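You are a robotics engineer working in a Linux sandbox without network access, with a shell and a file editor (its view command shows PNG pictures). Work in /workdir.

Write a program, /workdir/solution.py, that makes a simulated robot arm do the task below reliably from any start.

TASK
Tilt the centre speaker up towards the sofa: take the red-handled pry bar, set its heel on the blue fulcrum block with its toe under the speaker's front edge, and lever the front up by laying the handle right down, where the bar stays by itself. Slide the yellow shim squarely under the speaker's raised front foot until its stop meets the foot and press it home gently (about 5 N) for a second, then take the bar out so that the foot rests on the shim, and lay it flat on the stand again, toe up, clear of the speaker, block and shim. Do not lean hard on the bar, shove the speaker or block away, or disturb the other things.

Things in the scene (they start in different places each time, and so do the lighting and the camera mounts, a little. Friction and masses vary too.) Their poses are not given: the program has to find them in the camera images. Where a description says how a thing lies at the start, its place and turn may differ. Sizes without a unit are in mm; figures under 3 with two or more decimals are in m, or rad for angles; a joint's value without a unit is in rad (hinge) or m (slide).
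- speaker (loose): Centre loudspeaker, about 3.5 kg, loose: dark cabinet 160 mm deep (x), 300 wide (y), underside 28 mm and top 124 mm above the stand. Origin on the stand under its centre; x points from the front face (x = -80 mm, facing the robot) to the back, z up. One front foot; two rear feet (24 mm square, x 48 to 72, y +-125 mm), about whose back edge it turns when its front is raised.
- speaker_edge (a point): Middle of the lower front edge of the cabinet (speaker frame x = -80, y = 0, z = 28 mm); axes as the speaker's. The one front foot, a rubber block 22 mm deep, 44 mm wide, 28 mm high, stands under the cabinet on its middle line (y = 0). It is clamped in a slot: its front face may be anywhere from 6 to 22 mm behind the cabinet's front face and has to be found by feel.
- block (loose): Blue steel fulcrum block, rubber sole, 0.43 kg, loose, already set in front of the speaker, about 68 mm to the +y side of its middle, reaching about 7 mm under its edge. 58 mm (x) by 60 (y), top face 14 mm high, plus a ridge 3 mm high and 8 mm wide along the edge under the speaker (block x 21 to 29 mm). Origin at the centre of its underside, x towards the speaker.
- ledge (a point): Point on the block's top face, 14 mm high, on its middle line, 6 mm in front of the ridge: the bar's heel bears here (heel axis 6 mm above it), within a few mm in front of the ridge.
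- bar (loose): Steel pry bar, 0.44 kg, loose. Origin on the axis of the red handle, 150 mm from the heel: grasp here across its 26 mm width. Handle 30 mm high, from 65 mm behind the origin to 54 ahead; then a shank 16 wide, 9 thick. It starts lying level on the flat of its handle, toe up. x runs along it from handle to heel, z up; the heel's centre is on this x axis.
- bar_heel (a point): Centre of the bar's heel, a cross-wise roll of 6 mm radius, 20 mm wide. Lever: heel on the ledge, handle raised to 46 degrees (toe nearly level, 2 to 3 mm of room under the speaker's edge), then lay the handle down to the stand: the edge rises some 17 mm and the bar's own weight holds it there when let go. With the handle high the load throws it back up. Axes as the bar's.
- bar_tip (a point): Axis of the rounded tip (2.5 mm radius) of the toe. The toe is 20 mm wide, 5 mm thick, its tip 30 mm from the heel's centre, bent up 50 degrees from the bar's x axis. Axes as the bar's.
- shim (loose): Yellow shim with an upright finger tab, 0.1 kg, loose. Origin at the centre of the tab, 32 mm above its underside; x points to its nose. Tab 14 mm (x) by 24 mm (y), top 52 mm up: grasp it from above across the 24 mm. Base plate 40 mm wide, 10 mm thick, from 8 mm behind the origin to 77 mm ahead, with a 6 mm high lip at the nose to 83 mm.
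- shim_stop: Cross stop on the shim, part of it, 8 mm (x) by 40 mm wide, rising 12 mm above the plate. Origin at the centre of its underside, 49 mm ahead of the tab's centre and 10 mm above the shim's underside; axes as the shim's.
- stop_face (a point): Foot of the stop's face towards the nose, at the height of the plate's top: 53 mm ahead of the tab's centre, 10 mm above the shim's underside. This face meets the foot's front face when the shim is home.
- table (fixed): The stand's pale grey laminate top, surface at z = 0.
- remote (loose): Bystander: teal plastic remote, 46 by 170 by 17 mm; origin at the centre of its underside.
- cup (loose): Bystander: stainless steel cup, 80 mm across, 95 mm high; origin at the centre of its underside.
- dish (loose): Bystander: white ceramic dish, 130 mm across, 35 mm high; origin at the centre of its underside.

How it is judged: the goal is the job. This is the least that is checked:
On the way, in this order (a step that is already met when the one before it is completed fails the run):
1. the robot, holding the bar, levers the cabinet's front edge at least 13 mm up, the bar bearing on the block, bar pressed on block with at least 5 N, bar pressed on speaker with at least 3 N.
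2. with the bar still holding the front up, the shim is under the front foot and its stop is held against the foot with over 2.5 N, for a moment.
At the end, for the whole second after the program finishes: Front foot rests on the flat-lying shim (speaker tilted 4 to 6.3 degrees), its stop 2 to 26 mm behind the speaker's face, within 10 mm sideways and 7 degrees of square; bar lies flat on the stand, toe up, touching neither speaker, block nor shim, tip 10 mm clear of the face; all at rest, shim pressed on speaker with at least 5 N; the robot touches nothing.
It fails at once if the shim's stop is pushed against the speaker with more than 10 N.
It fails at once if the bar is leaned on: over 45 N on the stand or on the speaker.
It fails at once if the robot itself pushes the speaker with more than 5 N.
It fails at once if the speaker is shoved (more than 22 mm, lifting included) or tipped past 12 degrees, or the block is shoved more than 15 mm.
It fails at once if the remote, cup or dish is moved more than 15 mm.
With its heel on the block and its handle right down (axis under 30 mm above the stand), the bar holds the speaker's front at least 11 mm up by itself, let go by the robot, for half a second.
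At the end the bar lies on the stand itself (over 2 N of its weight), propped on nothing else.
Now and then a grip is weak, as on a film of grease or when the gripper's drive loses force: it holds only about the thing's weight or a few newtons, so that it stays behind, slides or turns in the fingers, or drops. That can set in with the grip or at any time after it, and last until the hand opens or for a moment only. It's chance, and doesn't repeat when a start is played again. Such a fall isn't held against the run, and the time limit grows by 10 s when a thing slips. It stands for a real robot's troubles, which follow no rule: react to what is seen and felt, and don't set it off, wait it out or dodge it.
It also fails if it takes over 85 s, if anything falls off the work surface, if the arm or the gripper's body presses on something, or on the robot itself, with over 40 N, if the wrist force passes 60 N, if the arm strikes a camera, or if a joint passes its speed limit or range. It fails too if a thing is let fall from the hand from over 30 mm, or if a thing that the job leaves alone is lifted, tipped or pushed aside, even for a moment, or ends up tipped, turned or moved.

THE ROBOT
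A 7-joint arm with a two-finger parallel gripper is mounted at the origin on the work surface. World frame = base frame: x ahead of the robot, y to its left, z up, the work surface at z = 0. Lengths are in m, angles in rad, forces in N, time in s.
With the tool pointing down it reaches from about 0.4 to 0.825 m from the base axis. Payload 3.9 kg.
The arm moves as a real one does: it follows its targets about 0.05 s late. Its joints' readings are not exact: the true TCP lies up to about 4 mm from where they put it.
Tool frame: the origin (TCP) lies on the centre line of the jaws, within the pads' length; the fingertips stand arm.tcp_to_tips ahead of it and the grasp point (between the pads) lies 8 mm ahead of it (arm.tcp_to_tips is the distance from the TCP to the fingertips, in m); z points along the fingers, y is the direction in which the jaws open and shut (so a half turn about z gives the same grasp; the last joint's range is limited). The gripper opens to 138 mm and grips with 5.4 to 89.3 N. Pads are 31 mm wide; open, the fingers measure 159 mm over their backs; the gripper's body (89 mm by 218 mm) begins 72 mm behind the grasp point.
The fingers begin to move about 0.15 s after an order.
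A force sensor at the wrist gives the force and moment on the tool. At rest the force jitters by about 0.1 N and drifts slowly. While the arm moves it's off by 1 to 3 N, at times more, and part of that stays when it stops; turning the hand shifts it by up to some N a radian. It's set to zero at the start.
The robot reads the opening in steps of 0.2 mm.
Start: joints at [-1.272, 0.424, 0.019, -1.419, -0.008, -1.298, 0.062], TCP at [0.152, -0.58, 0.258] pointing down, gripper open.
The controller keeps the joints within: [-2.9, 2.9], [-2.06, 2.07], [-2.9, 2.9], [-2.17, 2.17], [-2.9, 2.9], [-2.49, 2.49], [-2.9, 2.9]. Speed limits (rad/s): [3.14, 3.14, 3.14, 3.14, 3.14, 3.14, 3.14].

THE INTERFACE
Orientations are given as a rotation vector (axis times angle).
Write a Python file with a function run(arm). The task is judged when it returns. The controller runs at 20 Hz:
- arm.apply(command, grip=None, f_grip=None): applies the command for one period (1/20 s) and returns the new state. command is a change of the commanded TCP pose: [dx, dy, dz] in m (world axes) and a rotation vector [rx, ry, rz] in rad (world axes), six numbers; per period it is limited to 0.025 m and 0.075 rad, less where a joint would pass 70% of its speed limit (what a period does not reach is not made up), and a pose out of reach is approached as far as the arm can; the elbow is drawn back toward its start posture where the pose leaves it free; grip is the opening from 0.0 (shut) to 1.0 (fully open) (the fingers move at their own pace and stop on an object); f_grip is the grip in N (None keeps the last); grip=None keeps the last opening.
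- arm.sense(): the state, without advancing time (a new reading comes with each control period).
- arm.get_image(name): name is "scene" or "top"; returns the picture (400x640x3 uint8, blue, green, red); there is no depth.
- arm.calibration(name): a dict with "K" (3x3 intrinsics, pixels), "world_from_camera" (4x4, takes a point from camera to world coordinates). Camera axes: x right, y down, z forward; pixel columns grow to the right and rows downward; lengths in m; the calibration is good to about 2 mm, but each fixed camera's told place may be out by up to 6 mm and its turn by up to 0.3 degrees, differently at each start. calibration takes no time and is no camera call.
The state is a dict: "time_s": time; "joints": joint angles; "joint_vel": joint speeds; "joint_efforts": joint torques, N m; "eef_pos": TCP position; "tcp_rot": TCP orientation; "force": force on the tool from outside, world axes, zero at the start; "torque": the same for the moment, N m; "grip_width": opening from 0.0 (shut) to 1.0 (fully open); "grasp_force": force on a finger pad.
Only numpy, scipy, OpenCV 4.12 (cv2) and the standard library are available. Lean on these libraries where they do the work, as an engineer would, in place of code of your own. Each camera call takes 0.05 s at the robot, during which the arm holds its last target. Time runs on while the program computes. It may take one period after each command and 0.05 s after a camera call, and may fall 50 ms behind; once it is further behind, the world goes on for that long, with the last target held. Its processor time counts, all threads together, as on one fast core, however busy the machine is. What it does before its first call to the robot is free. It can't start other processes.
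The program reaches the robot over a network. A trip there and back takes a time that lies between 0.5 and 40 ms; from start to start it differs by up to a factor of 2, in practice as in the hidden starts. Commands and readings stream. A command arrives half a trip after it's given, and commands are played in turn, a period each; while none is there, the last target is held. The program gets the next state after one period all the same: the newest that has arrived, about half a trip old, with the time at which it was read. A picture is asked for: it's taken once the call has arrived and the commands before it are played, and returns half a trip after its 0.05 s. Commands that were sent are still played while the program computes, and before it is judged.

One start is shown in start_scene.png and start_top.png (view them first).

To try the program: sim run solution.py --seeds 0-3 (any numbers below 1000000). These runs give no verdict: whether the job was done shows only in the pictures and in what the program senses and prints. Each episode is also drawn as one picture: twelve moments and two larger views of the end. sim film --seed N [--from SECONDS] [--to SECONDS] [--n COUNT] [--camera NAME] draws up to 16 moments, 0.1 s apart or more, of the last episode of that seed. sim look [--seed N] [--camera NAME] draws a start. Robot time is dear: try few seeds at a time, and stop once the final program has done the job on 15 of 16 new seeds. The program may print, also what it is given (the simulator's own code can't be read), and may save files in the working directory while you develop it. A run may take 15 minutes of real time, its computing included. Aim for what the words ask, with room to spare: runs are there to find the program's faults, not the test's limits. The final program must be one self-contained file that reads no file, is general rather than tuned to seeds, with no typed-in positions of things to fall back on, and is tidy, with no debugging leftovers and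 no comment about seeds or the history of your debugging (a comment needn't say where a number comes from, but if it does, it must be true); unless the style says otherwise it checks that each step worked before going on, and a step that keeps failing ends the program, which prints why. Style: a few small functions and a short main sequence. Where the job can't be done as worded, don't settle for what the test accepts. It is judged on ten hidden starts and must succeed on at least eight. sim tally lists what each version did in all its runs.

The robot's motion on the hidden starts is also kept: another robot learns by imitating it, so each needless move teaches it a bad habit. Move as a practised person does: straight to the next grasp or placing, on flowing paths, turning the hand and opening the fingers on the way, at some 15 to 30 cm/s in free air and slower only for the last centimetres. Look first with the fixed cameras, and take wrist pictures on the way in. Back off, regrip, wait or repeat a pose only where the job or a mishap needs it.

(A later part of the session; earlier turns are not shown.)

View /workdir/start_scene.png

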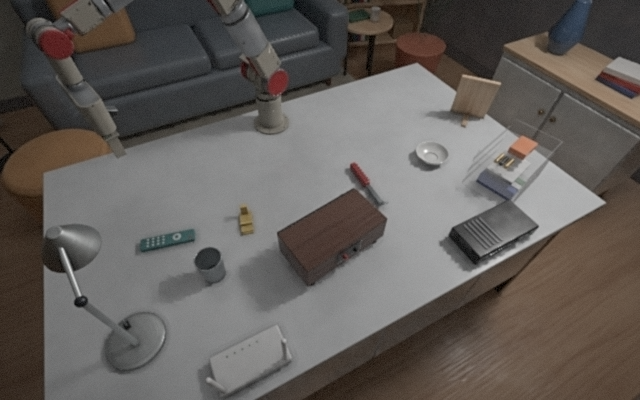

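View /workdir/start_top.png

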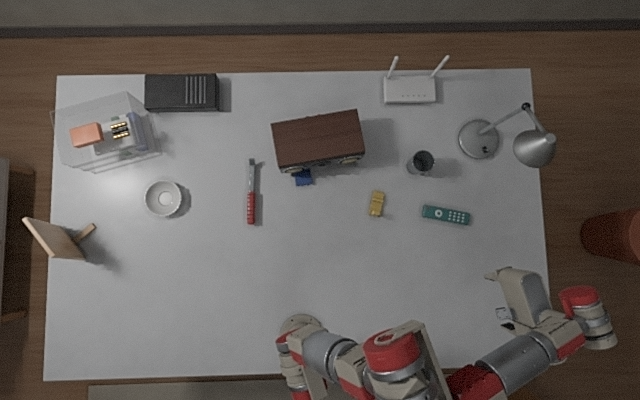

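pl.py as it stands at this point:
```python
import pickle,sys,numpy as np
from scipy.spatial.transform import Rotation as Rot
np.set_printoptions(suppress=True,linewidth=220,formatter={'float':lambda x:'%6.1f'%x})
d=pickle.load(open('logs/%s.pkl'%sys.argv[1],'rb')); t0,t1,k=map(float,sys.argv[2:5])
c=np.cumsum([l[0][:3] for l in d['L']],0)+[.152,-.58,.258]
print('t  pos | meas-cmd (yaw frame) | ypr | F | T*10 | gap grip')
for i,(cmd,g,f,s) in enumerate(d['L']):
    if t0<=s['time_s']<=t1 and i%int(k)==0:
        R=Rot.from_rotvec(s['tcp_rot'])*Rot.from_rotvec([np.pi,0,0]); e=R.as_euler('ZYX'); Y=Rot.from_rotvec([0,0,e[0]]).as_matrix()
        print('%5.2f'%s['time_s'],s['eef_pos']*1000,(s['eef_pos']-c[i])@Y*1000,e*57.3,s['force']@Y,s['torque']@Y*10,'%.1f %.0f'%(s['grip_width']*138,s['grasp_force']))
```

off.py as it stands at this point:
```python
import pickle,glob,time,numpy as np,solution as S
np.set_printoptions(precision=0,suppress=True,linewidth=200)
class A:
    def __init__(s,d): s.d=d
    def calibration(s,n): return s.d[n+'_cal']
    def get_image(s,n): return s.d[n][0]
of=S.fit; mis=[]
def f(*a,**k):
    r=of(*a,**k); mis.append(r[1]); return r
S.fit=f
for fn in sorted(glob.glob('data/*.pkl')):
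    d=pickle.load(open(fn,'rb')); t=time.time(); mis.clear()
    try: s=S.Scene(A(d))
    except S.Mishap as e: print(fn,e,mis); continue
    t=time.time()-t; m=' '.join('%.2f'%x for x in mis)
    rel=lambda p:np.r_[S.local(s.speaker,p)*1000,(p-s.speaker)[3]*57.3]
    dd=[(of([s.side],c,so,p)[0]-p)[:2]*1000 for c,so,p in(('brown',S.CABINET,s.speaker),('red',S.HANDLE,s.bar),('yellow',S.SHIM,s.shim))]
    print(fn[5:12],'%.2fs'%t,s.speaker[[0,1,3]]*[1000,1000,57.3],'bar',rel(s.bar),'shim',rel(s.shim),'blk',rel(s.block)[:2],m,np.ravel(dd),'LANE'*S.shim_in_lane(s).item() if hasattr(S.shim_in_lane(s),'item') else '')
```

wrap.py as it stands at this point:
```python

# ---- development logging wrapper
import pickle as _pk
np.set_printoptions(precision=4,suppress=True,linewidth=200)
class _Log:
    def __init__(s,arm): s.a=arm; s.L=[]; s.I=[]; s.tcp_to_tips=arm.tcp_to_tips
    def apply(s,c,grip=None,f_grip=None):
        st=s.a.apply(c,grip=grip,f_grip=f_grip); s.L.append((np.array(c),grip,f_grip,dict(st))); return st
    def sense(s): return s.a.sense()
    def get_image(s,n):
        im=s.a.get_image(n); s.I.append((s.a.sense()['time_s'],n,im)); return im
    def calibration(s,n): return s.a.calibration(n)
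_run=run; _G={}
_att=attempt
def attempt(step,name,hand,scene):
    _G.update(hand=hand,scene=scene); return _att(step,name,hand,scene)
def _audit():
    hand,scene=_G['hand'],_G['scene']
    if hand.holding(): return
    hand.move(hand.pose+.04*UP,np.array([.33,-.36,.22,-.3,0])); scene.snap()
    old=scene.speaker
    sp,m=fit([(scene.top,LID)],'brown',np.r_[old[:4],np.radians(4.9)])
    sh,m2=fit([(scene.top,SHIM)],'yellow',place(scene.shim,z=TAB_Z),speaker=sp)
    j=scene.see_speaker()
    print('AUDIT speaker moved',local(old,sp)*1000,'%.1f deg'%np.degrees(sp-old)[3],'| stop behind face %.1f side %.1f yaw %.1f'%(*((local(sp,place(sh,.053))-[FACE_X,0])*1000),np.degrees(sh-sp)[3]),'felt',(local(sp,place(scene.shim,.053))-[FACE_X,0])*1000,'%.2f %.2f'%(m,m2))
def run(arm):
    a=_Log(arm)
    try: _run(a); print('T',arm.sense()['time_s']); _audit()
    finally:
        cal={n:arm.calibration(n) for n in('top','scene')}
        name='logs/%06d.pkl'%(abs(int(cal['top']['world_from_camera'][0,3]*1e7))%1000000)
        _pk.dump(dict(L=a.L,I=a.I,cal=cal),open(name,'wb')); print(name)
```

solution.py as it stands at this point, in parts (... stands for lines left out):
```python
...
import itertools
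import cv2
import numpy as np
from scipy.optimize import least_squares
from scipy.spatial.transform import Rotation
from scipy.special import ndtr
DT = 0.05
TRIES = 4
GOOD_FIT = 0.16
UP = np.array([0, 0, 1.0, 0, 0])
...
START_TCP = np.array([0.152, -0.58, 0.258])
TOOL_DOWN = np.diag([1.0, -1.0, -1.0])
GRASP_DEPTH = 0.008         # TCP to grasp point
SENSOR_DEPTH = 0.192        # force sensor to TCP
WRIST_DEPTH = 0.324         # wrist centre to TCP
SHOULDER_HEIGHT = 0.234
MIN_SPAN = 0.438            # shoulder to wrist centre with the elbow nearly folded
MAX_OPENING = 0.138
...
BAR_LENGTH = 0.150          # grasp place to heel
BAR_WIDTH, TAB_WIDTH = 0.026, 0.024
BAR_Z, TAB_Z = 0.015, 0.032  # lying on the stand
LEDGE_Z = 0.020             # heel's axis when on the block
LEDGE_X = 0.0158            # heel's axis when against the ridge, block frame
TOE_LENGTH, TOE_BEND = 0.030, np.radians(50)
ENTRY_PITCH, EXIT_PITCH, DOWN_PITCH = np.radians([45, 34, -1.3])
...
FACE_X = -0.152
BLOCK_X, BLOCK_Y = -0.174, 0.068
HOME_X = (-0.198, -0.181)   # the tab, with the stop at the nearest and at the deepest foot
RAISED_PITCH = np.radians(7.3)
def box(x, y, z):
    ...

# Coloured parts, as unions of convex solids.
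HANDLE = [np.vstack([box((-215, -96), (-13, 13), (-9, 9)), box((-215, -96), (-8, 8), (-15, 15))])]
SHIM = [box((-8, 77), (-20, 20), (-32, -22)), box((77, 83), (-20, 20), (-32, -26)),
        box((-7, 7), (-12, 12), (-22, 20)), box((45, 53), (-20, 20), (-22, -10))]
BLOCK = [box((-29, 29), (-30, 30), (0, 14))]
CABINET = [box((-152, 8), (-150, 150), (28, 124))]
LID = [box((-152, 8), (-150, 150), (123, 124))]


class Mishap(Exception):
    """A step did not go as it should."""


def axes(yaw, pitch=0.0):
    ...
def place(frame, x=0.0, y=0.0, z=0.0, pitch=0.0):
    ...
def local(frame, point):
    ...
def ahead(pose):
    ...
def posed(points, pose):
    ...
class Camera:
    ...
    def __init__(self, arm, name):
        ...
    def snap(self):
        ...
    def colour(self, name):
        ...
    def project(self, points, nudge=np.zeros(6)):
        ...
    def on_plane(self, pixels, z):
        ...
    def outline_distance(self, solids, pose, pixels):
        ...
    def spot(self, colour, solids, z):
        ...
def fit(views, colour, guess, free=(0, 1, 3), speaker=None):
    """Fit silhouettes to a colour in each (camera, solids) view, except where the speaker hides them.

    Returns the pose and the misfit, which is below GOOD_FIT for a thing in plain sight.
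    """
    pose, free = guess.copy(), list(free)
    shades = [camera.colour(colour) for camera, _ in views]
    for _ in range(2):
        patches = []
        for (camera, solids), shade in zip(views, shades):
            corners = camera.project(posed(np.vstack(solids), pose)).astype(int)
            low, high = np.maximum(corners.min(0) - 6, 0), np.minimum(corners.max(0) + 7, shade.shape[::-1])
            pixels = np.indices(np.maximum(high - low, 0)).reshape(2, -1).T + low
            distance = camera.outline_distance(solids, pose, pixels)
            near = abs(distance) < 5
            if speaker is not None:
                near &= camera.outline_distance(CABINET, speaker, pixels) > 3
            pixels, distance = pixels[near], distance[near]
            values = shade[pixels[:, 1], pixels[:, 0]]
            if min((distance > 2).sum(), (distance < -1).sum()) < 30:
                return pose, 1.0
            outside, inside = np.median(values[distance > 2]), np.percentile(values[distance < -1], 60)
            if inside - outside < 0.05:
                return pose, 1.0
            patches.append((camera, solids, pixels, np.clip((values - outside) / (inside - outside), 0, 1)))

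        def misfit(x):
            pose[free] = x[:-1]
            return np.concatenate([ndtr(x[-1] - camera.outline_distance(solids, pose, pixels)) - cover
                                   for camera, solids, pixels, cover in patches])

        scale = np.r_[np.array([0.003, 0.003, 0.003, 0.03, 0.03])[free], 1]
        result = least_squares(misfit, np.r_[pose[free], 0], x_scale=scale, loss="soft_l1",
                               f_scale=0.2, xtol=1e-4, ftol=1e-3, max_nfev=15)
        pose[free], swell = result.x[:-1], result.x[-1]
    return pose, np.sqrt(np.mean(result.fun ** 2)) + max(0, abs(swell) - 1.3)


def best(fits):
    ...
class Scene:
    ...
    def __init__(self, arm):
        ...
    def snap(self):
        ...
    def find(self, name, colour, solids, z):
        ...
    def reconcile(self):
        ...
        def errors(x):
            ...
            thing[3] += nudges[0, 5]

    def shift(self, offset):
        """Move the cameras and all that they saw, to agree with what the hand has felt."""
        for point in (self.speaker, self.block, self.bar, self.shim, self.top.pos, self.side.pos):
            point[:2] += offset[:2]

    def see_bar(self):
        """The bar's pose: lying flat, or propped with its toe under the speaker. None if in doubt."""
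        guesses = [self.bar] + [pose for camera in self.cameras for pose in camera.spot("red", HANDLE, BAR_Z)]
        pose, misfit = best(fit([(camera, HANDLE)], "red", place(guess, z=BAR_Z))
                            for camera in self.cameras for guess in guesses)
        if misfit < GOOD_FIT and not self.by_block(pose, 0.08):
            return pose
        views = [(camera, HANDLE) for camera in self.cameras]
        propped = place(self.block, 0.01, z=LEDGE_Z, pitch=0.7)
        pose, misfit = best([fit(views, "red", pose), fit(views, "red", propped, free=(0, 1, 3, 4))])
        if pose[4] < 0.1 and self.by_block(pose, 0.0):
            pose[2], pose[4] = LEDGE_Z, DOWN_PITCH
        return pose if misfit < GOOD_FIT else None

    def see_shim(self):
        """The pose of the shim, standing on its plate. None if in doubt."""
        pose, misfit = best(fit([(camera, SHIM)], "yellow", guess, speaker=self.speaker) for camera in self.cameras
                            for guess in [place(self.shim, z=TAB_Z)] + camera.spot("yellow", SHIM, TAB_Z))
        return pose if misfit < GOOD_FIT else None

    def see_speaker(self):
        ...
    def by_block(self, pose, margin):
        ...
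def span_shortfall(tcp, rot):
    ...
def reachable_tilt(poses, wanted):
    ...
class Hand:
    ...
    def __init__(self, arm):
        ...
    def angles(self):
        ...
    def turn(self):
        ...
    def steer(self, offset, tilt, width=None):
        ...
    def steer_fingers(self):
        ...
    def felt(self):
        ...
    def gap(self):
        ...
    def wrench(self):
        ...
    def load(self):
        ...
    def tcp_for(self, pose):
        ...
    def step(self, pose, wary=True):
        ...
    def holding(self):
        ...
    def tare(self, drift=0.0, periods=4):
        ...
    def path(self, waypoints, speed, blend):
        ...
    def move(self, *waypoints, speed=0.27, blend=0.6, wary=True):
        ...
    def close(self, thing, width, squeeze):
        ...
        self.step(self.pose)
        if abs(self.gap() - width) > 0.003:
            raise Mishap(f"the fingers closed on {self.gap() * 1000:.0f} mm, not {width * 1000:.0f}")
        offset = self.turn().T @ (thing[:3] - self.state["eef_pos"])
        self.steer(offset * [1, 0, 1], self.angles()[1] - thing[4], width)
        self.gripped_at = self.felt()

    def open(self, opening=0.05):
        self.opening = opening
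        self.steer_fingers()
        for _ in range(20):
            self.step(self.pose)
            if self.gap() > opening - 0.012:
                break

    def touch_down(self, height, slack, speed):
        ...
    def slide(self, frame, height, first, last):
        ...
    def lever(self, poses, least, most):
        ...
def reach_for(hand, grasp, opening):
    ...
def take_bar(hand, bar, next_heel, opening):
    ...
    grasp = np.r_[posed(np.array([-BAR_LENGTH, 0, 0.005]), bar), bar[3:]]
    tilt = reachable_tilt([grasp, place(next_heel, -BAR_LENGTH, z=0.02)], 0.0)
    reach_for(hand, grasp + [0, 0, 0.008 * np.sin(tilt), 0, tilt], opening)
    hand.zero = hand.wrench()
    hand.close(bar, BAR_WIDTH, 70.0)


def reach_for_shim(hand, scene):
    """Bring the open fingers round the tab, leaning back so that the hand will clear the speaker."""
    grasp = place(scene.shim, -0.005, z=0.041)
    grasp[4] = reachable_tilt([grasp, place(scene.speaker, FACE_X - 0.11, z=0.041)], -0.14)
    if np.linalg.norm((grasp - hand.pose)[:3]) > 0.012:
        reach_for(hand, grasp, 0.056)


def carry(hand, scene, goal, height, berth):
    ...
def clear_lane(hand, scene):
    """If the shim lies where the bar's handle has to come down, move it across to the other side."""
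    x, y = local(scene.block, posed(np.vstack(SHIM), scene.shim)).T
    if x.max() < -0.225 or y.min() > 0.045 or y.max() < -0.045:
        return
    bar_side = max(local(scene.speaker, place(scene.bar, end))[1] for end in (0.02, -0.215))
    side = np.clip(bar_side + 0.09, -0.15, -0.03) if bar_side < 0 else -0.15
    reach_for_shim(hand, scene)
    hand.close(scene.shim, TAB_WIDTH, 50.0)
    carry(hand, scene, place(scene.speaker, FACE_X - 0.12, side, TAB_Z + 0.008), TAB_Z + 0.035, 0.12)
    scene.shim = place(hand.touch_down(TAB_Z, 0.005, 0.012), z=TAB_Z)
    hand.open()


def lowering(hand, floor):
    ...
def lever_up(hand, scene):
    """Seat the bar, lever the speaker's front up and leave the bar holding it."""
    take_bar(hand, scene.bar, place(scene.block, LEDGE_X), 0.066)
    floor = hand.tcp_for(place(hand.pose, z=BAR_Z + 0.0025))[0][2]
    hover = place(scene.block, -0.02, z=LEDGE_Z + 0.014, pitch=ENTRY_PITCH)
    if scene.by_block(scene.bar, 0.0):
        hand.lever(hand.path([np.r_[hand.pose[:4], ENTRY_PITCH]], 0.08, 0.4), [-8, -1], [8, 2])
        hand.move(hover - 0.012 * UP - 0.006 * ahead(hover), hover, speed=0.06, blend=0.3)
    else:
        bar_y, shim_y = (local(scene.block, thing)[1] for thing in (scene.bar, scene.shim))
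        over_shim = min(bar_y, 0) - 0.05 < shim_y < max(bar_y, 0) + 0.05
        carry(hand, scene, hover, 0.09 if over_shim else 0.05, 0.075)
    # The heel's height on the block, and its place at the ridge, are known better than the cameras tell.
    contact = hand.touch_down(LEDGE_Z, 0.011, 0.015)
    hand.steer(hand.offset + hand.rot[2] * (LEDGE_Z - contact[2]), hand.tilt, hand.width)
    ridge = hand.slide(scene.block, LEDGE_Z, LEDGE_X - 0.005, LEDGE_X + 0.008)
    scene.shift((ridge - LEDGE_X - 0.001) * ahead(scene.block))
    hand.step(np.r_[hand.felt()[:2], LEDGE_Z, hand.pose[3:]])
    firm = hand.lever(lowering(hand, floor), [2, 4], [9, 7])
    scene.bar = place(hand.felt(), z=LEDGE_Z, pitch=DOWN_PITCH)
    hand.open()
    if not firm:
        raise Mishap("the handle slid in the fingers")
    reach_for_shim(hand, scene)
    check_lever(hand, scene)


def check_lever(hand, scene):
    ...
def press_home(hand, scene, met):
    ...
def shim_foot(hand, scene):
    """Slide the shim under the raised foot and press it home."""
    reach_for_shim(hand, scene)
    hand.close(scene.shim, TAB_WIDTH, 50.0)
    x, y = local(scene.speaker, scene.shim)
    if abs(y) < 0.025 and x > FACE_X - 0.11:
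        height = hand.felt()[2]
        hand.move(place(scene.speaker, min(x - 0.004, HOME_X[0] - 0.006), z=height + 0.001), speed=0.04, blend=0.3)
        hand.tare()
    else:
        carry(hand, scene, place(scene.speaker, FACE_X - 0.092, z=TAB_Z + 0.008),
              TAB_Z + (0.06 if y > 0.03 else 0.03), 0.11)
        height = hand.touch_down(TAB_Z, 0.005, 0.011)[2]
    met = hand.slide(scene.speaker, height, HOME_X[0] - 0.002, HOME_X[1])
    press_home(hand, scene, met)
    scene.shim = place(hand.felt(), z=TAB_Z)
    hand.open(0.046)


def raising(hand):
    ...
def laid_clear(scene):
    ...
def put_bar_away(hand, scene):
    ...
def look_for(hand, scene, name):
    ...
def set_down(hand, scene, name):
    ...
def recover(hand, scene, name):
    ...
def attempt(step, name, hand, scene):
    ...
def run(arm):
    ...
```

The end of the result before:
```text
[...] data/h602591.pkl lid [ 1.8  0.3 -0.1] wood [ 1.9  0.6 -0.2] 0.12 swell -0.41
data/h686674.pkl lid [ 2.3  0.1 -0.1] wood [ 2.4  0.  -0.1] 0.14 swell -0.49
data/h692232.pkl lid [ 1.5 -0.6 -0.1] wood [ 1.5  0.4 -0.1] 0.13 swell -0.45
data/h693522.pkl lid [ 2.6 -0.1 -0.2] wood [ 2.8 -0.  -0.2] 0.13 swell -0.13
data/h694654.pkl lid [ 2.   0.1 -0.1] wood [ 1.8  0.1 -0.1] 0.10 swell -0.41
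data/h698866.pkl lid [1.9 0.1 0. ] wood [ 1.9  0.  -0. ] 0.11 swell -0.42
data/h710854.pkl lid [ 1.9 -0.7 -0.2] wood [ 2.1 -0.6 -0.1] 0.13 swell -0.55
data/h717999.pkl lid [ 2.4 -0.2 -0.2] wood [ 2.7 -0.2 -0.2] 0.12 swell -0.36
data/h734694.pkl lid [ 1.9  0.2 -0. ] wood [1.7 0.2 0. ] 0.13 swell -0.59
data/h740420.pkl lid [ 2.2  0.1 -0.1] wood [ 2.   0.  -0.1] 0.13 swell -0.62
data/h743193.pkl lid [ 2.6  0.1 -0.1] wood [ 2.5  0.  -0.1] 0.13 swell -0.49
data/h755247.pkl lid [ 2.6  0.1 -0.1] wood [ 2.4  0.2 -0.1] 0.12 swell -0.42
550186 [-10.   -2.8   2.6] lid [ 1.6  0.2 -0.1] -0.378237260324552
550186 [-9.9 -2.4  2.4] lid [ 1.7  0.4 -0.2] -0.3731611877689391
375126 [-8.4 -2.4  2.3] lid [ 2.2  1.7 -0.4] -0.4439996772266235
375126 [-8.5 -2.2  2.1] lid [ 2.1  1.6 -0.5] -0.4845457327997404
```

```bash
cd /workdir; cat > ed0.py <<'E'
s=open('solution.py').read()
def rep(a,b,n=1):
    global s
    assert s.count(a)==n,(a,s.count(a))
    s=s.replace(a,b)
def between(a,b,new):
    global s
    i=s.index(a); j=s.index(b,i) if b else len(s)
    s=s[:i]+new+s[j:]
def save(): open('solution.py','w').write(s)
E
python3 - <<'E'
exec(open('ed0.py').read())
rep("LID = [box((-152, 8), (-150, 150), (123, 124))]","VENEER = [np.vstack([box((-152, 8), (-150, 150), (123, 124)),    # the cabinet from above, less its front\n                     box((-122, 8), (-150, 150), (28, 29))])]")
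s=s.replace("LID","VENEER").replace("SVENEER","SLID")
between("    def see_bar","    def see_shim",'''    def see_bar(self):
        """The bar's pose: lying flat, or propped with its toe under the speaker. None if in doubt."""
        views = [(camera, HANDLE) for camera in self.cameras]
        guesses = [place(self.bar, z=BAR_Z)] + [p for c in self.cameras for p in c.spot("red", HANDLE, BAR_Z)]
        propped = place(self.block, 0.01, z=LEDGE_Z, pitch=0.7)
        pose, misfit = best(fit([view], "red", guess) for view in views for guess in guesses + [propped])
        if pose[4] or self.by_block(pose, 0.015):    # one camera can't tell the handle's height
            pose, misfit = best([fit(views, "red", pose), fit(views, "red", propped, free=(0, 1, 3, 4))])
            if pose[4] < 0.1 and self.by_block(pose, 0.0):
                pose[2], pose[4] = LEDGE_Z, DOWN_PITCH
        return pose if misfit < GOOD_FIT else None

''')
rep('''    def open(self, opening=0.05):
        self.opening = opening
        self.steer_fingers()
''','''    def open(self, opening=0.05, ease=0.0):
        """Let go, easing back by this much so that a hand that was pushing does not spring ahead."""
        self.opening = opening
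        self.steer_fingers()
        self.pose -= ease * ahead(self.pose)
''')
rep("hand.open(0.046)","hand.open(0.046, ease=0.003)")
rep('''    hand.open()
    if not firm''','''    hand.open(ease=0.004)
    if not firm''')
rep("def reach_for_shim(hand, scene):","def reach_for_shim(hand, scene, set_back=0.007):")
rep("place(scene.shim, -0.005, z=0.041)","place(scene.shim, -set_back, z=0.042)")
rep('''    reach_for_shim(hand, scene)
    hand.close(scene.shim, TAB_WIDTH, 50.0)
    carry(''','''    reach_for_shim(hand, scene, set_back=0.0)
    hand.close(scene.shim, TAB_WIDTH, 50.0)
    carry(''')
save()
E
sed -i 's/LID/VENEER/' wrap.py zz.py cmp.py; sh go.sh 18-19; sh go.sh 25; sh go.sh 21
```

```text
seed 18: ran (42.64 s, 0.6 s of it while the program computed)
  peaks (forces smoothed over 0.04 s; joint_speed as a share of its limit): {'wrist_N': 12.92, 'joint_speed': 0.56}
  printed:
    DBG h -0.00040341699529755637 -0.13924216160499858
    DBG h -0.003932981616544703 -0.002382897909538162
    DBG slide 0.009953300305283914 18.9417
    DBG give [-0.0002  0.0064] [6.8774 9.9768]
    DBG handle 0.005560049859090369 0.0044848311022057 0.07395926456653777
    DBG spk [-0.0123  0.0039] 2.9370205041322057 7.988285276515899 0.24799505953944054
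    DBG top-joint [ 0.0013 -0.0001] -0.45664002429134537
    DBG h -9.901857712162065e-05 -0.10004162774884562
    DBG slide -0.0001862504768627704 28.9583
    DBG give [ 0.     -0.0006] [-1.5462  0.186 ]
    DBG h 0.00047720358871923725 0.020157705721106946
    DBG look bar False [ 0.5214  0.1847  0.015  -0.1934  0.    ]
    DBG rest [ 0.0052 -0.0026] [-0.0213  0.    ]
    Done: the foot rests on the shim and the bar is laid down.
    T 38.1833
    DBG spk [0.0024 0.0004] -0.14174055767880897 4.352061190255077 0.14117133142400584
    AUDIT speaker moved [ 0.9434 -0.4785] -0.3 deg | stop behind face 8.7 side -0.2 yaw -1.1 felt [ 3.8572 -0.544 ] 0.14 0.11
    logs/581672.pkl
seed 19: ran (76.66 s, 0.91 s of it while the program computed)
  peaks (forces smoothed over 0.04 s; joint_speed as a share of its limit): {'wrist_N': 11.28, 'joint_speed': 0.45}
  printed:
    DBG h -0.0003041617730000848 -0.1382232455403274
    DBG h -0.001808711822528366 -0.001404832820428581
    DBG slide 0.009072410944007826 18.85
    DBG give [0.0001 0.0057] [8.92   8.8792]
    DBG handle 0.0018083065359709328 0.005271106457903263 0.06809821651028733
    DBG spk [-0.009  0.004] 2.7222973057646738 8.439066076478756 0.34937039069894044
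    lever_up at 23.8 s: the speaker's front is not seen raised
    DBG look bar False [ 0.6801  0.081   0.02   -0.1938 -0.0227]
    DBG give [0.     0.0006] [-2.3136  2.4408]
    DBG h -0.0022355186166383677 0.002660898892314769
    DBG slide 0.006724866574308833 35.1
    DBG give [-0.     0.007] [8.8318 9.8469]
    DBG handle 0.0025017896795182654 0.004703412050213222 0.06873635055371367
    DBG spk [-0.0035  0.0032] 1.728793878805145 7.943176206929498 0.3234070011237379
    lever_up at 40.0 s: the speaker's front is not seen raised
    DBG look bar False [ 0.6823  0.0837  0.02   -0.1801 -0.0227]
    DBG give [0.     0.0002] [-2.9774  2.4822]
    DBG h -0.0032452823900792314 0.0028102181241066136
    DBG slide 0.007256824469186036 52.0
    DBG give [-0.0001  0.0069] [8.4199 9.6542]
    DBG handle 0.003683077296701143 0.004709945914028468 0.06846534778016762
    DBG spk [0.0017 0.003 ] 0.6250487447065659 7.187910989738091 0.3191394624131629
    DBG top-joint [ 0.0013 -0.0015] -0.6561302647473091
    DBG h -0.0001854497662479998 -0.1400331270690165
    DBG slide 0.011513605667359261 63.6583
    DBG give [ 0.     -0.0004] [-3.4384  1.4944]
    DBG h 0.0007610912371737479 0.00022286486747876907
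    DBG look bar False [ 0.6083  0.0807  0.015  -0.195   0.    ]
    DBG rest [ 0.0028 -0.0047] [-0.0194  0.    ]
    Done: the foot rests on the shim and the bar is laid down.
    T 72.6083
    DBG spk [-0.001  0.002] 0.5404844041470296 5.075670034623401 0.19431927360743623
    AUDIT speaker moved [-0.2515  0.7141] 0.2 deg | stop behind face 23.8 side 0.2 yaw -2.0 felt [16.7204 -0.4029] 0.21 0.11
    logs/710854.pkl
seed 18 drawn, picture: /workdir/pics/film_43_18.png
seed 19 drawn, picture: /workdir/pics/film_43_19.png
2 run
seed 25: ran (24.31 s, 0.65 s of it while the program computed)
  peaks (forces smoothed over 0.04 s; joint_speed as a share of its limit): {'wrist_N': 9.98, 'joint_speed': 0.36}
  printed:
    DBG h 0.001205964196609375 0.0024553746394071485
    DBG slide 0.009516470006586546 11.7417
    DBG give [0.0001 0.0034] [9.1787 7.1682]
    DBG handle 0.004083847734776087 -0.0006929962738328552 0.07827871002989864
    DBG spk [-0.0091  0.0004] 2.1999705505697533 8.147308800750233 0.45236928313569114
    lever_up at 16.6 s: the speaker's front is not seen raised
    DBG look bar False None
    DBG look bar True None
    Stopped: the bar is not seen lying as it should
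    T 20.3333
    DBG spk [-0.0092  0.0005] 2.225831804102921 8.302679443717038 0.46635208915126614
    AUDIT speaker moved [-2.6462  3.0992] 2.1 deg | stop behind face -40.3 side -158.5 yaw -2.3 felt [ -40.5851 -158.7739] 0.45 0.08
    logs/450674.pkl
seed 25 drawn, picture: /workdir/pics/film_44_25.png
1 run
seed 21: ran (36.88 s, 0.42 s of it while the program computed)
  peaks (forces smoothed over 0.04 s; joint_speed as a share of its limit): {'wrist_N': 13.19, 'joint_speed': 0.43}
  printed:
    DBG h -0.0016595296032570449 0.003184282511529357
    DBG slide 0.0049949134190319135 11.55
    DBG give [0.     0.0042] [5.3388 8.5179]
    DBG handle 0.0013012016004060583 0.0072478210476959876 0.0678637939952922
    DBG spk [-0.0112  0.0049] 3.1893152197239996 8.048507252558801 0.16736961801660943
    DBG top-joint [ 0.0015 -0.0005] -0.38779476305230576
    DBG h 0.0002652850566900178 -0.1401484581964929
    DBG slide 0.0003687387734139236 23.6417
    DBG give [ 0.     -0.0004] [-2.2388  1.0335]
    DBG h 0.0005709558453907571 0.020343948237053402
    DBG look bar False [ 0.5265  0.1613  0.015  -0.1795  0.    ]
    DBG rest [-0.0024 -0.0031] [-0.0124  0.    ]
    Done: the foot rests on the shim and the bar is laid down.
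    T 32.6083
    DBG spk [ 0.0013 -0.    ] -0.4164524672500077 4.436243628356845 0.15270715118547595
    AUDIT speaker moved [-0.0677 -0.5527] -0.6 deg | stop behind face 10.0 side -6.4 yaw -4.0 felt [ 5.6945 -1.1266] 0.17 0.10
    logs/693522.pkl
seed 21 drawn, picture: /workdir/pics/film_45_21.png
1 run
```

```bash
cd /workdir; cat > sh.py <<'E'
import pickle,sys,numpy as np,cv2,solution as S
tiles=[]
for a_ in sys.argv[1:]:
    nm,k=a_.split(':'); d=pickle.load(open('logs/%s.pkl'%nm,'rb'))
    class A:
        k=0
        def calibration(s,n): return d['cal'][n]
        def get_image(s,n): return [i[2] for i in d['I'] if i[1]==n][s.k]
    a=A(); s=S.Scene(a); a.k=int(k); s.snap(); col=[]
    for c in s.cameras:
        u,v=c.project(S.place(s.speaker,-.15,0,.05)[:3]).astype(int); r=lambda x:cv2.resize(np.clip(x[v-85:v+85,u-85:u+85],0,255).astype('uint8'),(400,400),interpolation=cv2.INTER_CUBIC)
        col.append(np.hstack([r(c.picture*1.4),r(np.dstack([c.colour('brown')*700]*3))]))
    tiles.append(np.hstack(col))
cv2.imwrite('pics/z.png',np.vstack(tiles))
E
python3 sh.py 710854:1 450674:1 450674:3 581672:1; python3 pl.py 581672 17.5 21.5 2
```

View /workdir/pics/z.png

```text
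t  pos | meas-cmd (yaw frame) | ypr | F | T*10 | gap grip
17.59 [ 489.7  196.7  131.0] [  -0.1   -0.6   -0.5] [  -9.8   44.9    0.1] [  -1.4   -0.7   -1.9] [   1.2  -11.8    0.3] 25.8 70
17.69 [ 491.0  196.7  131.0] [   0.1   -0.4   -0.4] [  -9.9   44.8    0.0] [  -0.2   -1.7   -2.7] [   0.7  -13.7    0.3] 25.8 70
17.79 [ 491.4  196.6  131.1] [  -0.4   -0.4   -0.4] [  -9.9   44.9   -0.0] [  -1.6   -1.3   -1.8] [   0.7  -11.2    0.3] 25.8 70
17.89 [ 492.7  196.8  131.0] [  -0.2    0.0   -0.4] [ -10.0   44.9   -0.1] [  -0.3   -1.4   -2.7] [   0.6  -12.9    0.3] 25.8 70
17.99 [ 493.3  196.7  131.1] [  -0.6    0.1   -0.4] [ -10.0   44.9   -0.1] [  -1.1   -1.7   -2.0] [   0.8  -11.0    0.3] 25.8 70
18.09 [ 494.7  196.4  131.0] [  -0.1   -0.0   -0.6] [  -9.9   44.9   -0.1] [  -0.4   -1.4   -1.9] [   0.8  -12.5    0.3] 25.8 70
18.19 [ 495.9  196.0  131.0] [   0.1   -0.2   -0.7] [  -9.9   44.8   -0.0] [  -0.2   -1.5   -2.4] [   0.8  -13.1    0.4] 25.8 70
18.29 [ 496.8  195.8  131.0] [   0.1   -0.3   -0.5] [  -9.9   44.8   -0.0] [  -0.9   -2.1   -2.3] [   0.8  -12.7    0.3] 25.8 70
18.39 [ 497.6  195.7  131.0] [  -0.1   -0.3   -0.4] [  -9.9   44.9   -0.1] [  -1.0   -1.6   -2.5] [   0.7  -12.0    0.3] 25.8 70
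18.49 [ 498.6  195.5  131.0] [  -0.2   -0.3   -0.4] [  -9.9   44.9   -0.1] [  -1.0   -1.6   -1.7] [   0.7  -11.7    0.4] 25.8 70
18.59 [ 499.7  195.3  131.0] [   0.0   -0.3   -0.5] [  -9.9   44.9   -0.1] [  -0.8   -1.8   -2.5] [   0.7  -12.7    0.4] 25.8 70
18.69 [ 500.7  195.1  130.9] [   0.0   -0.3   -0.4] [  -9.9   44.9   -0.0] [  -0.6   -2.1   -2.4] [   0.7  -12.0    0.4] 25.8 70
18.79 [ 501.5  195.0  131.0] [  -0.2   -0.3   -0.4] [  -9.9   44.9   -0.1] [  -1.3   -1.6   -2.4] [   0.6  -11.6    0.4] 25.8 70
18.89 [ 502.0  194.9  131.3] [  -0.7   -0.3   -0.1] [  -9.9   45.0   -0.1] [  -2.4   -1.5   -1.7] [   0.6   -8.5    0.4] 25.8 70
18.99 [ 502.3  194.9  131.4] [   0.4    0.1    0.8] [  -9.9   45.1   -0.1] [  -3.1   -1.0   -0.9] [   0.8   -5.7   -0.1] 25.8 70
19.09 [ 502.4  195.3  131.0] [   1.6    0.5    1.7] [ -10.2   45.0   -0.2] [  -2.8   -1.9    4.3] [  -0.3    1.5    1.2] 25.8 70
19.19 [ 499.8  196.0  128.5] [   1.6    0.8    0.9] [ -10.4   44.4   -0.2] [  -3.4   -2.5   10.1] [  -1.3    2.0    1.7] 25.8 70
19.29 [ 496.8  196.9  126.0] [   2.5    1.2    1.6] [ -10.5   42.6   -0.1] [  -2.3   -2.2    6.7] [  -2.2    2.7    0.8] 25.8 70
19.39 [ 492.4  197.9  122.0] [   2.2    1.4    1.9] [ -10.6   40.2   -0.1] [  -4.1   -3.0    7.2] [  -2.9    2.0    0.8] 25.8 70
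19.49 [ 488.2  198.7  117.8] [   2.0    1.5    1.9] [ -10.5   37.7   -0.3] [  -1.9   -3.0    7.5] [  -3.4    3.0    0.2] 25.8 70
19.59 [ 484.1  199.4  113.6] [   1.5    1.5    2.3] [ -10.5   35.4   -0.2] [  -2.2   -3.1    5.4] [  -2.6    3.1    0.4] 25.8 70
19.69 [ 480.1  200.2  109.0] [   1.1    1.6    2.5] [ -10.5   33.1   -0.2] [  -3.2   -3.1    6.8] [  -2.7    2.7    0.2] 25.8 70
19.79 [ 476.3  200.9  104.2] [   0.5    1.6    2.7] [ -10.5   30.7   -0.2] [  -2.6   -2.5    6.3] [  -3.1    2.3   -0.1] 25.8 70
19.89 [ 472.6  201.5   99.3] [   0.1    1.5    2.8] [ -10.4   28.4   -0.1] [  -3.5   -4.7    5.8] [  -3.4    2.6    0.1] 25.8 70
19.99 [ 469.1  202.2   94.2] [  -0.5    1.6    2.9] [ -10.5   26.0   -0.1] [  -4.7   -3.1    6.4] [  -3.7    3.4   -0.3] 25.8 70
20.09 [ 465.8  202.9   89.0] [  -1.1    1.8    2.9] [ -10.5   23.6   -0.2] [  -3.4   -2.6    6.2] [  -4.0    4.3   -0.6] 25.8 70
20.19 [ 462.7  203.6   83.5] [  -1.7    1.9    2.8] [ -10.5   21.3   -0.2] [  -4.2   -3.9    6.5] [  -4.8    4.7   -1.1] 25.8 70
20.29 [ 459.9  204.2   78.0] [  -2.3    2.0    2.8] [ -10.5   18.9   -0.2] [  -4.5   -4.0    6.5] [  -5.6    5.4   -1.3] 25.8 70
20.39 [ 457.3  204.8   72.3] [  -2.9    2.1    2.6] [ -10.6   16.5   -0.2] [  -4.8   -2.6    6.3] [  -6.3    5.8   -1.8] 25.8 70
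20.49 [ 454.9  205.3   66.6] [  -3.5    2.3    2.5] [ -10.6   14.2   -0.2] [  -6.2   -3.7    7.1] [  -7.1    6.2   -2.3] 25.8 70
20.59 [ 452.8  205.9   60.7] [  -4.2    2.4    2.3] [ -10.6   11.8   -0.2] [  -5.9   -4.5    5.7] [  -7.8    6.7   -2.9] 25.8 70
20.69 [ 450.8  206.3   54.6] [  -4.9    2.5    2.2] [ -10.6    9.4   -0.2] [  -6.7   -4.3    7.0] [  -8.7    6.9   -3.4] 25.8 70
20.79 [ 449.2  206.7   48.5] [  -5.6    2.6    1.4] [ -10.6    7.1   -0.2] [  -6.0   -6.2    6.6] [  -9.6    6.1   -4.4] 25.8 70
20.89 [ 448.0  207.0   43.4] [  -6.2    2.7    0.6] [ -10.6    5.1   -0.2] [  -8.1   -5.4    7.3] [  -9.9    6.1   -4.9] 25.8 70
20.99 [ 447.2  207.2   39.2] [  -6.7    2.8   -0.2] [ -10.6    3.5   -0.2] [  -8.9   -6.7    5.9] [ -10.5    6.0   -5.2] 25.8 70
21.09 [ 446.6  207.4   35.9] [  -7.0    2.8   -0.7] [ -10.6    2.2   -0.2] [  -6.9   -5.8    6.5] [ -10.7    6.1   -5.9] 25.8 70
21.19 [ 446.2  207.5   33.3] [  -7.3    2.9   -1.5] [ -10.7    1.3   -0.2] [  -7.1   -6.5    7.0] [ -11.2    5.9   -6.1] 25.8 70
21.29 [ 446.0  207.6   31.5] [  -7.4    2.9   -2.0] [ -10.7    0.5   -0.2] [  -8.5   -5.5    8.3] [  -9.9    7.5   -6.1] 25.8 70
21.39 [ 445.8  207.6   30.3] [  -7.5    2.9   -2.3] [ -10.7   -0.1   -0.2] [  -7.4   -6.9    6.9] [ -10.2    7.3   -6.0] 25.8 70
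21.49 [ 445.6  207.6   29.3] [  -3.7    2.9   -2.8] [ -10.7   -0.6   -0.2] [  -6.4   -6.3    8.2] [ -11.1    6.7   -5.7] 25.8 70
```

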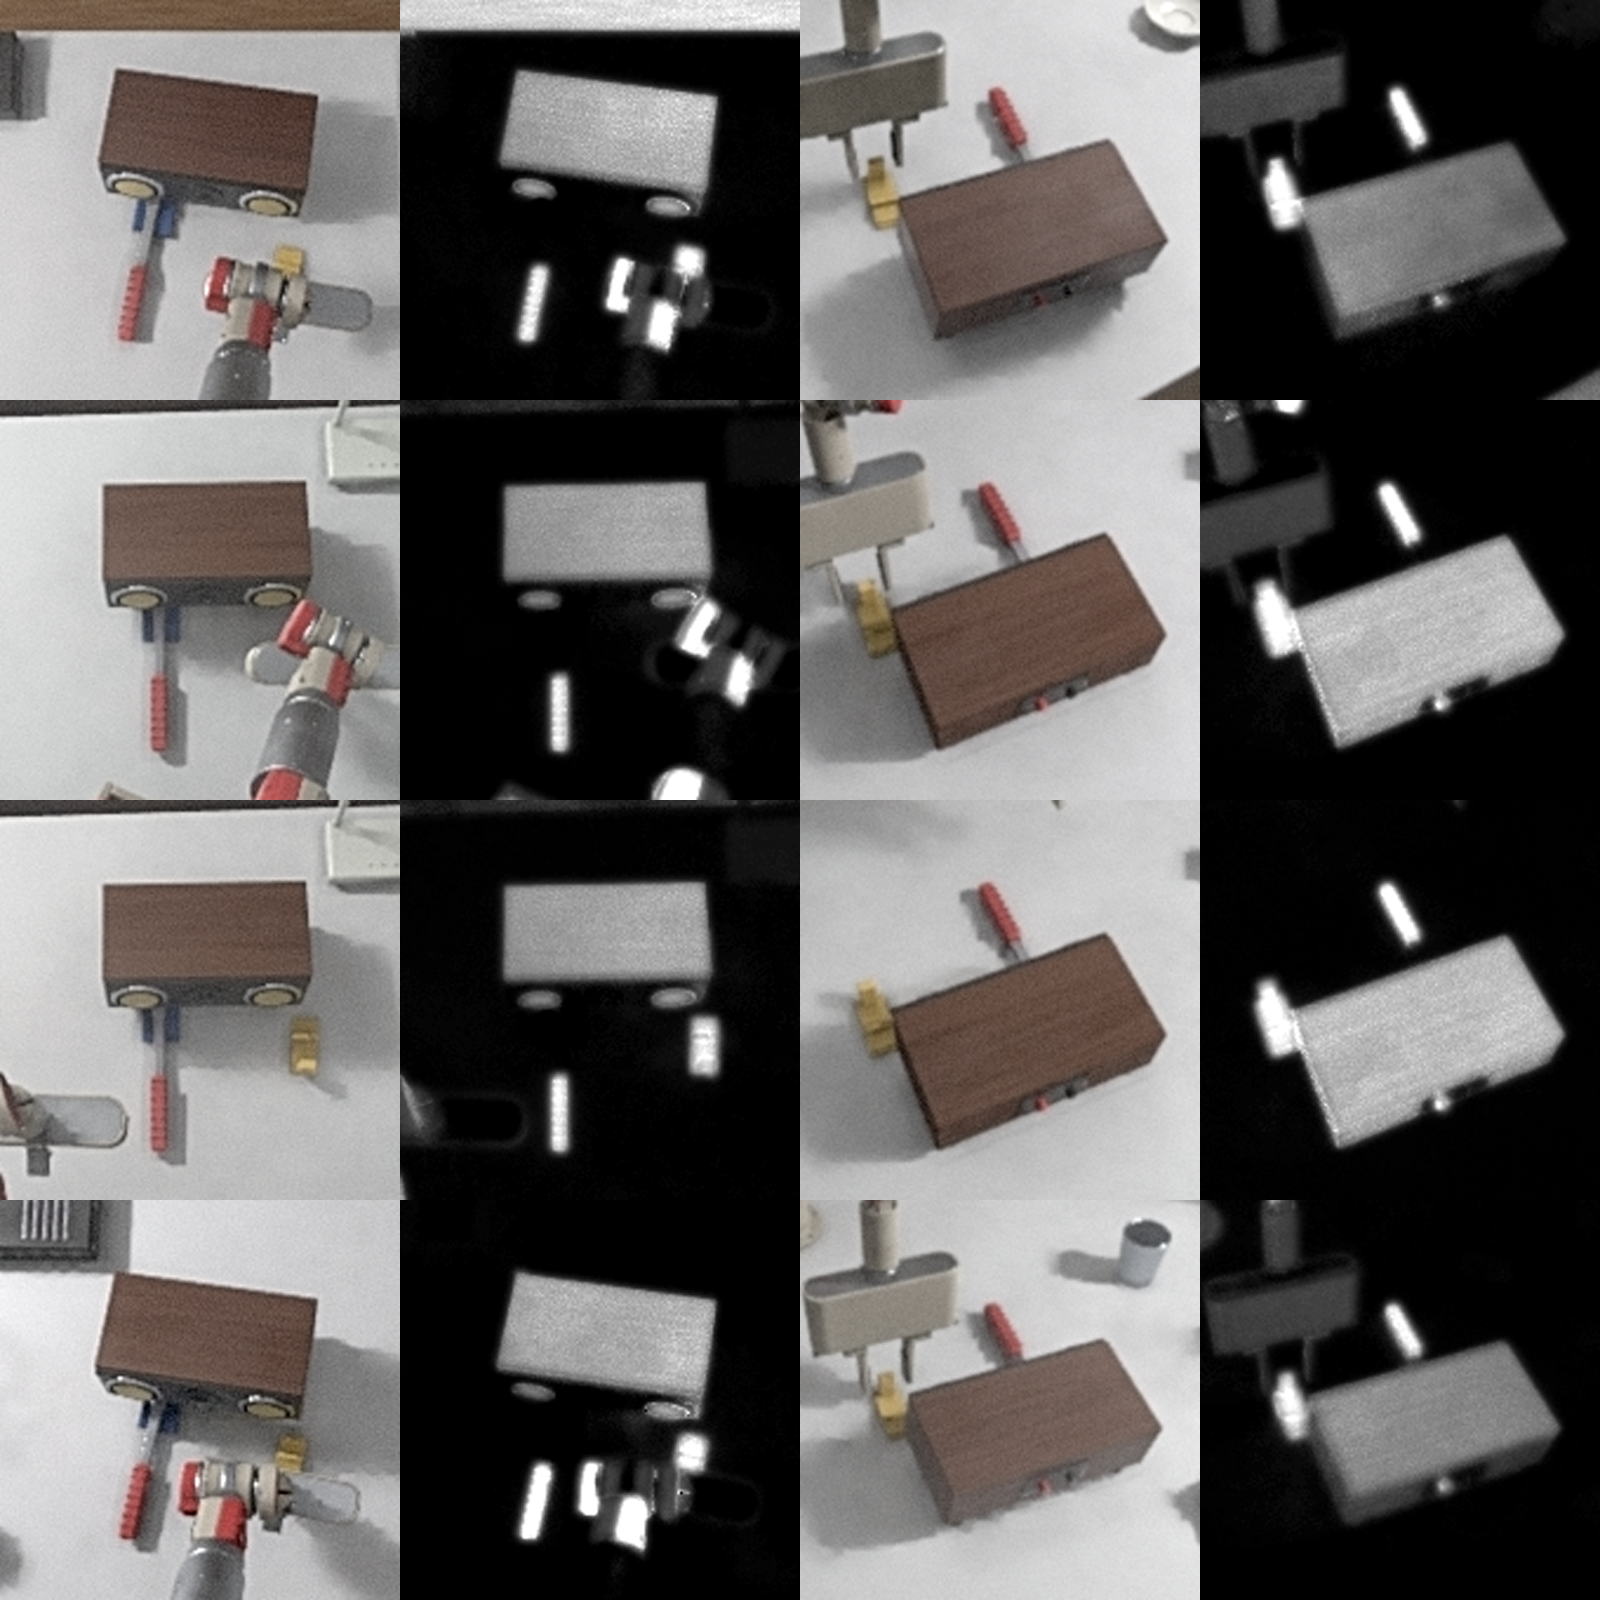

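```bash
cd /workdir; cat > gate.py <<'E'
import pickle,sys,numpy as np,cv2,glob
src=open('solution.py').read().replace("    return pose, np.sqrt(np.mean(result.fun ** 2))","    LAST[:]=[np.sqrt(np.mean(result.fun ** 2)),swell]\n    return pose, np.sqrt(np.mean(result.fun ** 2))")
LAST=[0,0]; exec(src)
np.set_printoptions(precision=2,suppress=True,linewidth=200)
class A:
    k=0
    def __init__(s,d): s.d=d
    def calibration(s,n): return s.d[n+'_cal'] if 'top' in s.d else s.d['cal'][n]
    def get_image(s,n): return s.d[n][0] if 'top' in s.d else [i[2] for i in s.d['I'] if i[1]==n][s.k]
R=[]
for fn in sorted(glob.glob('data/*.pkl')):
    s=Scene(A(pickle.load(open(fn,'rb')))); r=[]
    for v,c,p in [((s.top,VENEER),'brown',s.speaker),((s.side,CABINET),'brown',s.speaker),((s.top,HANDLE),'red',s.bar),((s.side,HANDLE),'red',s.bar),((s.top,SHIM),'yellow',s.shim),((s.side,SHIM),'yellow',s.shim)]:
        fit([v],c,p); r+=LAST
    p,m=fit([(s.top,VENEER),(s.side,CABINET)],'brown',np.r_[s.speaker[:4],RAISED_PITCH],free=(0,1,3,4))
    R.append(r+[np.degrees(p[4])])
print(np.min(R,0),np.median(R,0),np.max(R,0),sep='\n')
a=A(pickle.load(open('logs/450674.pkl','rb'))); s=Scene(a); s.bar=place(s.block,.016,z=.02)
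for a.k in (1,2,3):
    s.snap()
    for v in ([(s.top,HANDLE)],[(s.side,HANDLE)],[(s.top,HANDLE),(s.side,HANDLE)]):
        p,m=fit(v,'red',place(s.bar,z=BAR_Z)); print(a.k,local(s.block,p)*1000,np.array(LAST),end='|')
        p,m=fit(v,'red',place(s.block,.01,z=LEDGE_Z,pitch=.7)); print(local(s.block,p)*1000,np.array(LAST),end='|')
        p,m=fit(v,'red',place(s.block,.01,z=LEDGE_Z,pitch=.7),free=(0,1,3,4)); print(local(s.block,p)*1000,p[4].round(2),np.array(LAST))
E
python3 gate.py
```

```text
[ 0.1  -1.1   0.11 -1.5   0.06 -0.41  0.1  -0.81  0.08 -0.12  0.08 -0.35 -1.59]
[ 0.13 -0.96  0.16 -1.21  0.07 -0.17  0.12 -0.4   0.09  0.06  0.09 -0.14 -0.5 ]
[ 0.19 -0.66  0.25 -0.95  0.08 -0.05  0.15 -0.19  0.1   0.22  0.18  0.01  1.5 ]
1 [15.52  4.06] [ 0.08 -0.02]|[-30.35   2.56] [ 0.07 -0.1 ]|[-26.78   2.72] 0.68 [ 0.05 -0.19]
1 [11.76  2.58] [ 0.12 -0.46]|[10. -0.] [ 0.12 -0.46]|[10. -0.] 0.7 [ 0.12 -0.46]
1 [14.87  3.2 ] [ 0.11 -0.22]|[10. -0.] [ 0.11 -0.22]|[10. -0.] 0.7 [ 0.11 -0.22]
2 [15.53  3.78] [ 0.08 -0.02]|[-30.33   2.47] [ 0.06 -0.14]|[-30.03   2.49] 0.72 [ 0.05 -0.23]
2 [11.71  2.24] [ 0.12 -0.42]|[10. -0.] [ 0.12 -0.42]|[10. -0.] 0.7 [ 0.12 -0.42]
2 [14.73  2.76] [ 0.11 -0.2 ]|[10. -0.] [ 0.11 -0.2 ]|[10. -0.] 0.7 [ 0.11 -0.2 ]
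3 [15.09  3.83] [ 0.07 -0.03]|[-30.78   2.4 ] [ 0.07 -0.14]|[-25.19   2.61] 0.66 [ 0.05 -0.25]
3 [11.86  3.44] [ 0.12 -0.46]|[10. -0.] [ 0.12 -0.46]|[10. -0.] 0.7 [ 0.12 -0.46]
3 [14.43  3.43] [ 0.11 -0.22]|[10. -0.] [ 0.11 -0.22]|[10. -0.] 0.7 [ 0.11 -0.22]
```

```bash
cd /workdir; python3 - <<'E'
exec(open('ed0.py').read())
rep("abs(swell) - 1.3","abs(swell) - 2")
between("        pose, misfit = best(fit([view]","            if pose[4] < 0.1",'''        pose, misfit = best(fit([view], "red", guess) for view in views for guess in guesses)
        x, y = local(self.block, pose)
        if (x > -0.045 and abs(y) < 0.05) or fit(views[1:], "red", propped)[1] < misfit:
            # On the block, it takes both cameras to tell the handle's height.
            pose, misfit = best([fit(views, "red", pose), fit(views, "red", propped, free=(0, 1, 3, 4))])
''')
save()
E
python3 - <<'E'
s=open('/workdir/wrap.py').read()
s=s.replace("place(scene.shim,z=TAB_Z),speaker=sp)","place(scene.shim,z=TAB_Z),free=(0,1),speaker=sp)")
open('/workdir/wrap.py','w').write(s)
E
cat > go.sh <<'E'
cat solution.py wrap.py > dev.py; sim run dev.py --seeds $1 | grep -v "drawn\|printed:" | sed -E 's/([0-9]\.[0-9]{4})[0-9]+/\1/g; s/peaks \(.*\): //'
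E
sh go.sh 2-7
```

```text
seed 2: ran (34.52 s, 0.52 s of it while the program computed)
  {'wrist_N': 10.7, 'joint_speed': 0.4}
    DBG h -0.0024 0.0021
    DBG slide 0.0024 10.6917
    DBG give [-0.     0.005] [8.1766 8.857 ]
    DBG handle 0.0007 0.0039 0.0732
    DBG spk [-0.0107  0.0039] 2.7976 8.6348 0.1985
    DBG top-joint [ 0.0028 -0.0004] -0.4419
    DBG h -5.1671e-05 -0.1300
    DBG slide 0.0084 21.9667
    DBG give [0.     0.0001] [-3.1458  1.2322]
    DBG h 0.0007 0.2297
    DBG look bar False [ 0.5091 -0.0082  0.015  -0.177   0.    ]
    DBG rest [-0.0011 -0.0019] [-0.0134  0.    ]
    Done: the foot rests on the shim and the bar is laid down.
    T 30.85
    DBG spk [-0.0007  0.0005] 0.2160 4.3857 0.1433
    AUDIT speaker moved [-1.9786  0.0363] -0.1 deg | stop behind face 20.4 side -2.7 yaw 0.0 felt [15.5577 -0.4988] 0.13 0.11
    logs/489420.pkl
seed 3: ran (45.8 s, 0.74 s of it while the program computed)
  {'wrist_N': 14.28, 'joint_speed': 0.48}
    DBG h -0.0010 0.0025
    lever_up at 9.4 s: the grip lost its force
    DBG look bar False [0.5778 0.0836 0.015  0.0214 0.    ]
    DBG h -0.0005 -0.0004
    DBG slide 0.0021 19.85
    DBG give [0.     0.0038] [9.6298 8.8597]
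    DBG handle -0.0015 -0.0019 0.0750
    DBG spk [-0.0114  0.0022] 2.4826 10.1662 0.2284
    DBG top-joint [ 0.0075 -0.0002] -0.5911
    DBG h -0.0001 -0.1407
    DBG slide 0.0083 32.65
    DBG give [0.     0.0005] [-2.1204  2.4577]
    DBG h 0.0006 0.0196
    DBG look bar False [0.5642 0.0847 0.015  0.026  0.    ]
    DBG rest [-0.0036 -0.0016] [-0.0089  0.    ]
    Done: the foot rests on the shim and the bar is laid down.
    T 41.8083
    DBG spk [-0.0061  0.0002] 0.3290 6.9790 0.2149
    AUDIT speaker moved [-1.5966  0.2076] -0.2 deg | stop behind face 21.3 side 2.8 yaw 0.1 felt [15.0624 -0.9927] 0.18 0.10
    logs/619717.pkl
seed 4: ran (37.79 s, 0.45 s of it while the program computed)
  {'wrist_N': 10.37, 'joint_speed': 0.41}
    DBG h 0.0029 0.0052
    DBG slide 0.0052 10.0833
    DBG give [0.     0.0026] [7.337  7.0615]
    DBG handle -0.0007 0.0010 0.0707
    DBG spk [-0.0077  0.005 ] 2.5036 8.8606 0.2306
    DBG top-joint [ 0.0041 -0.0026] -0.6633
    shim_foot at 16.1 s: the grip lost its force
    DBG h 0.0002 -0.1393
    DBG slide 0.0090 24.3167
    DBG give [0.     0.0001] [-4.0675  1.5472]
    DBG h 0.0009 -0.0003
    DBG look bar False [ 0.5826  0.0559  0.015  -0.1761  0.    ]
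    DBG rest [-0.0047 -0.0012] [-0.004  0.   ]
    Done: the foot rests on the shim and the bar is laid down.
    T 33.85
    DBG spk [-0.0011  0.0025] 0.2987 4.5426 0.1992
    AUDIT speaker moved [-1.4343 -0.0418] -0.2 deg | stop behind face 23.1 side 1.8 yaw 0.2 felt [15.6022 -0.8112] 0.20 0.12
    logs/385686.pkl
seed 5: ran (37.42 s, 0.66 s of it while the program computed)
  {'wrist_N': 14.2, 'joint_speed': 0.39}
    DBG h -0.0017 0.0013
    DBG slide 0.0052 12.15
    DBG give [0.0005 0.0059] [9.9828 8.6278]
    DBG handle 0.0007 0.0001 0.0624
    DBG spk [-0.0094  0.0041] 2.3725 8.5070 0.1856
    DBG top-joint [ 0.0032 -0.0015] -0.5241
    DBG h 2.7435e-05 -0.1403
    DBG slide 0.0034 24.0167
    DBG give [0.     0.0001] [-4.0822  1.324 ]
    DBG h 0.0005 0.0098
    DBG look bar False [ 0.5362  0.1594  0.015  -0.1027  0.    ]
    DBG rest [-0.0037 -0.0025] [-0.0118  0.    ]
    Done: the foot rests on the shim and the bar is laid down.
    T 33.1167
    DBG spk [-0.0025  0.0018] 0.1468 4.9900 0.1794
    AUDIT speaker moved [-2.4315  0.2529] -0.1 deg | stop behind face 16.0 side 1.3 yaw -0.0 felt [10.913 -0.807] 0.20 0.10
    logs/474658.pkl
seed 6: ran (37.6 s, 0.48 s of it while the program computed)
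  {'wrist_N': 12.36, 'joint_speed': 0.42}
    DBG h 0.0011 0.0030
    DBG slide 0.0066 12.5083
    DBG give [0.     0.0026] [9.4741 8.0096]
    DBG handle 0.0018 0.0010 0.0727
    DBG spk [-0.0151  0.0046] 2.8470 10.9860 0.2403
    DBG top-joint [ 0.0084 -0.0014] -0.0936
    DBG h 0.0002 -0.1399
    DBG slide 0.0034 24.5917
    DBG give [0.     0.0009] [-2.4367  3.3633]
    DBG h 0.0006 -0.0005
    DBG look bar False [ 0.5809  0.0292  0.015  -0.0568  0.    ]
    DBG rest [-0.0019 -0.0025] [-0.0129  0.    ]
    Done: the foot rests on the shim and the bar is laid down.
    T 33.825
    DBG spk [-0.0045  0.0012] -0.5127 6.1741 0.2246
    AUDIT speaker moved [-2.0323  0.1678] -0.5 deg | stop behind face 12.6 side -1.8 yaw 0.5 felt [10.4834 -1.8799] 0.21 0.11
    logs/746325.pkl
seed 7: ran (42.6 s, 0.61 s of it while the program computed)
  {'wrist_N': 10.37, 'joint_speed': 0.39}
    DBG h -0.0003 -0.1381
    DBG h -0.0002 0.0001
    DBG slide 0.0145 19.1167
    DBG give [0.     0.0061] [8.8573 8.4204]
    DBG handle 0.0070 0.0018 0.0682
    DBG spk [-0.0092  0.0041] 3.0963 7.5265 0.2376
    DBG top-joint [0.0029 0.001 ] -0.4267
    DBG h -0.0001 -0.1399
    DBG slide -0.0049 29.3083
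    DBG give [0.     0.0002] [-2.5662  1.6548]
    DBG h 0.0007 -0.0002
    DBG look bar False [ 0.5811  0.1721  0.015  -0.1287  0.    ]
    DBG rest [ 0.0042 -0.0032] [-0.0208  0.    ]
    Done: the foot rests on the shim and the bar is laid down.
    T 38.2833
    DBG spk [ 0.0007 -0.001 ] -0.2208 3.2854 0.1688
    AUDIT speaker moved [-1.6734 -1.1598] -0.4 deg | stop behind face 8.6 side -1.1 yaw 0.2 felt [ 1.7481 -0.5607] 0.17 0.09
    logs/343088.pkl
6 run
```

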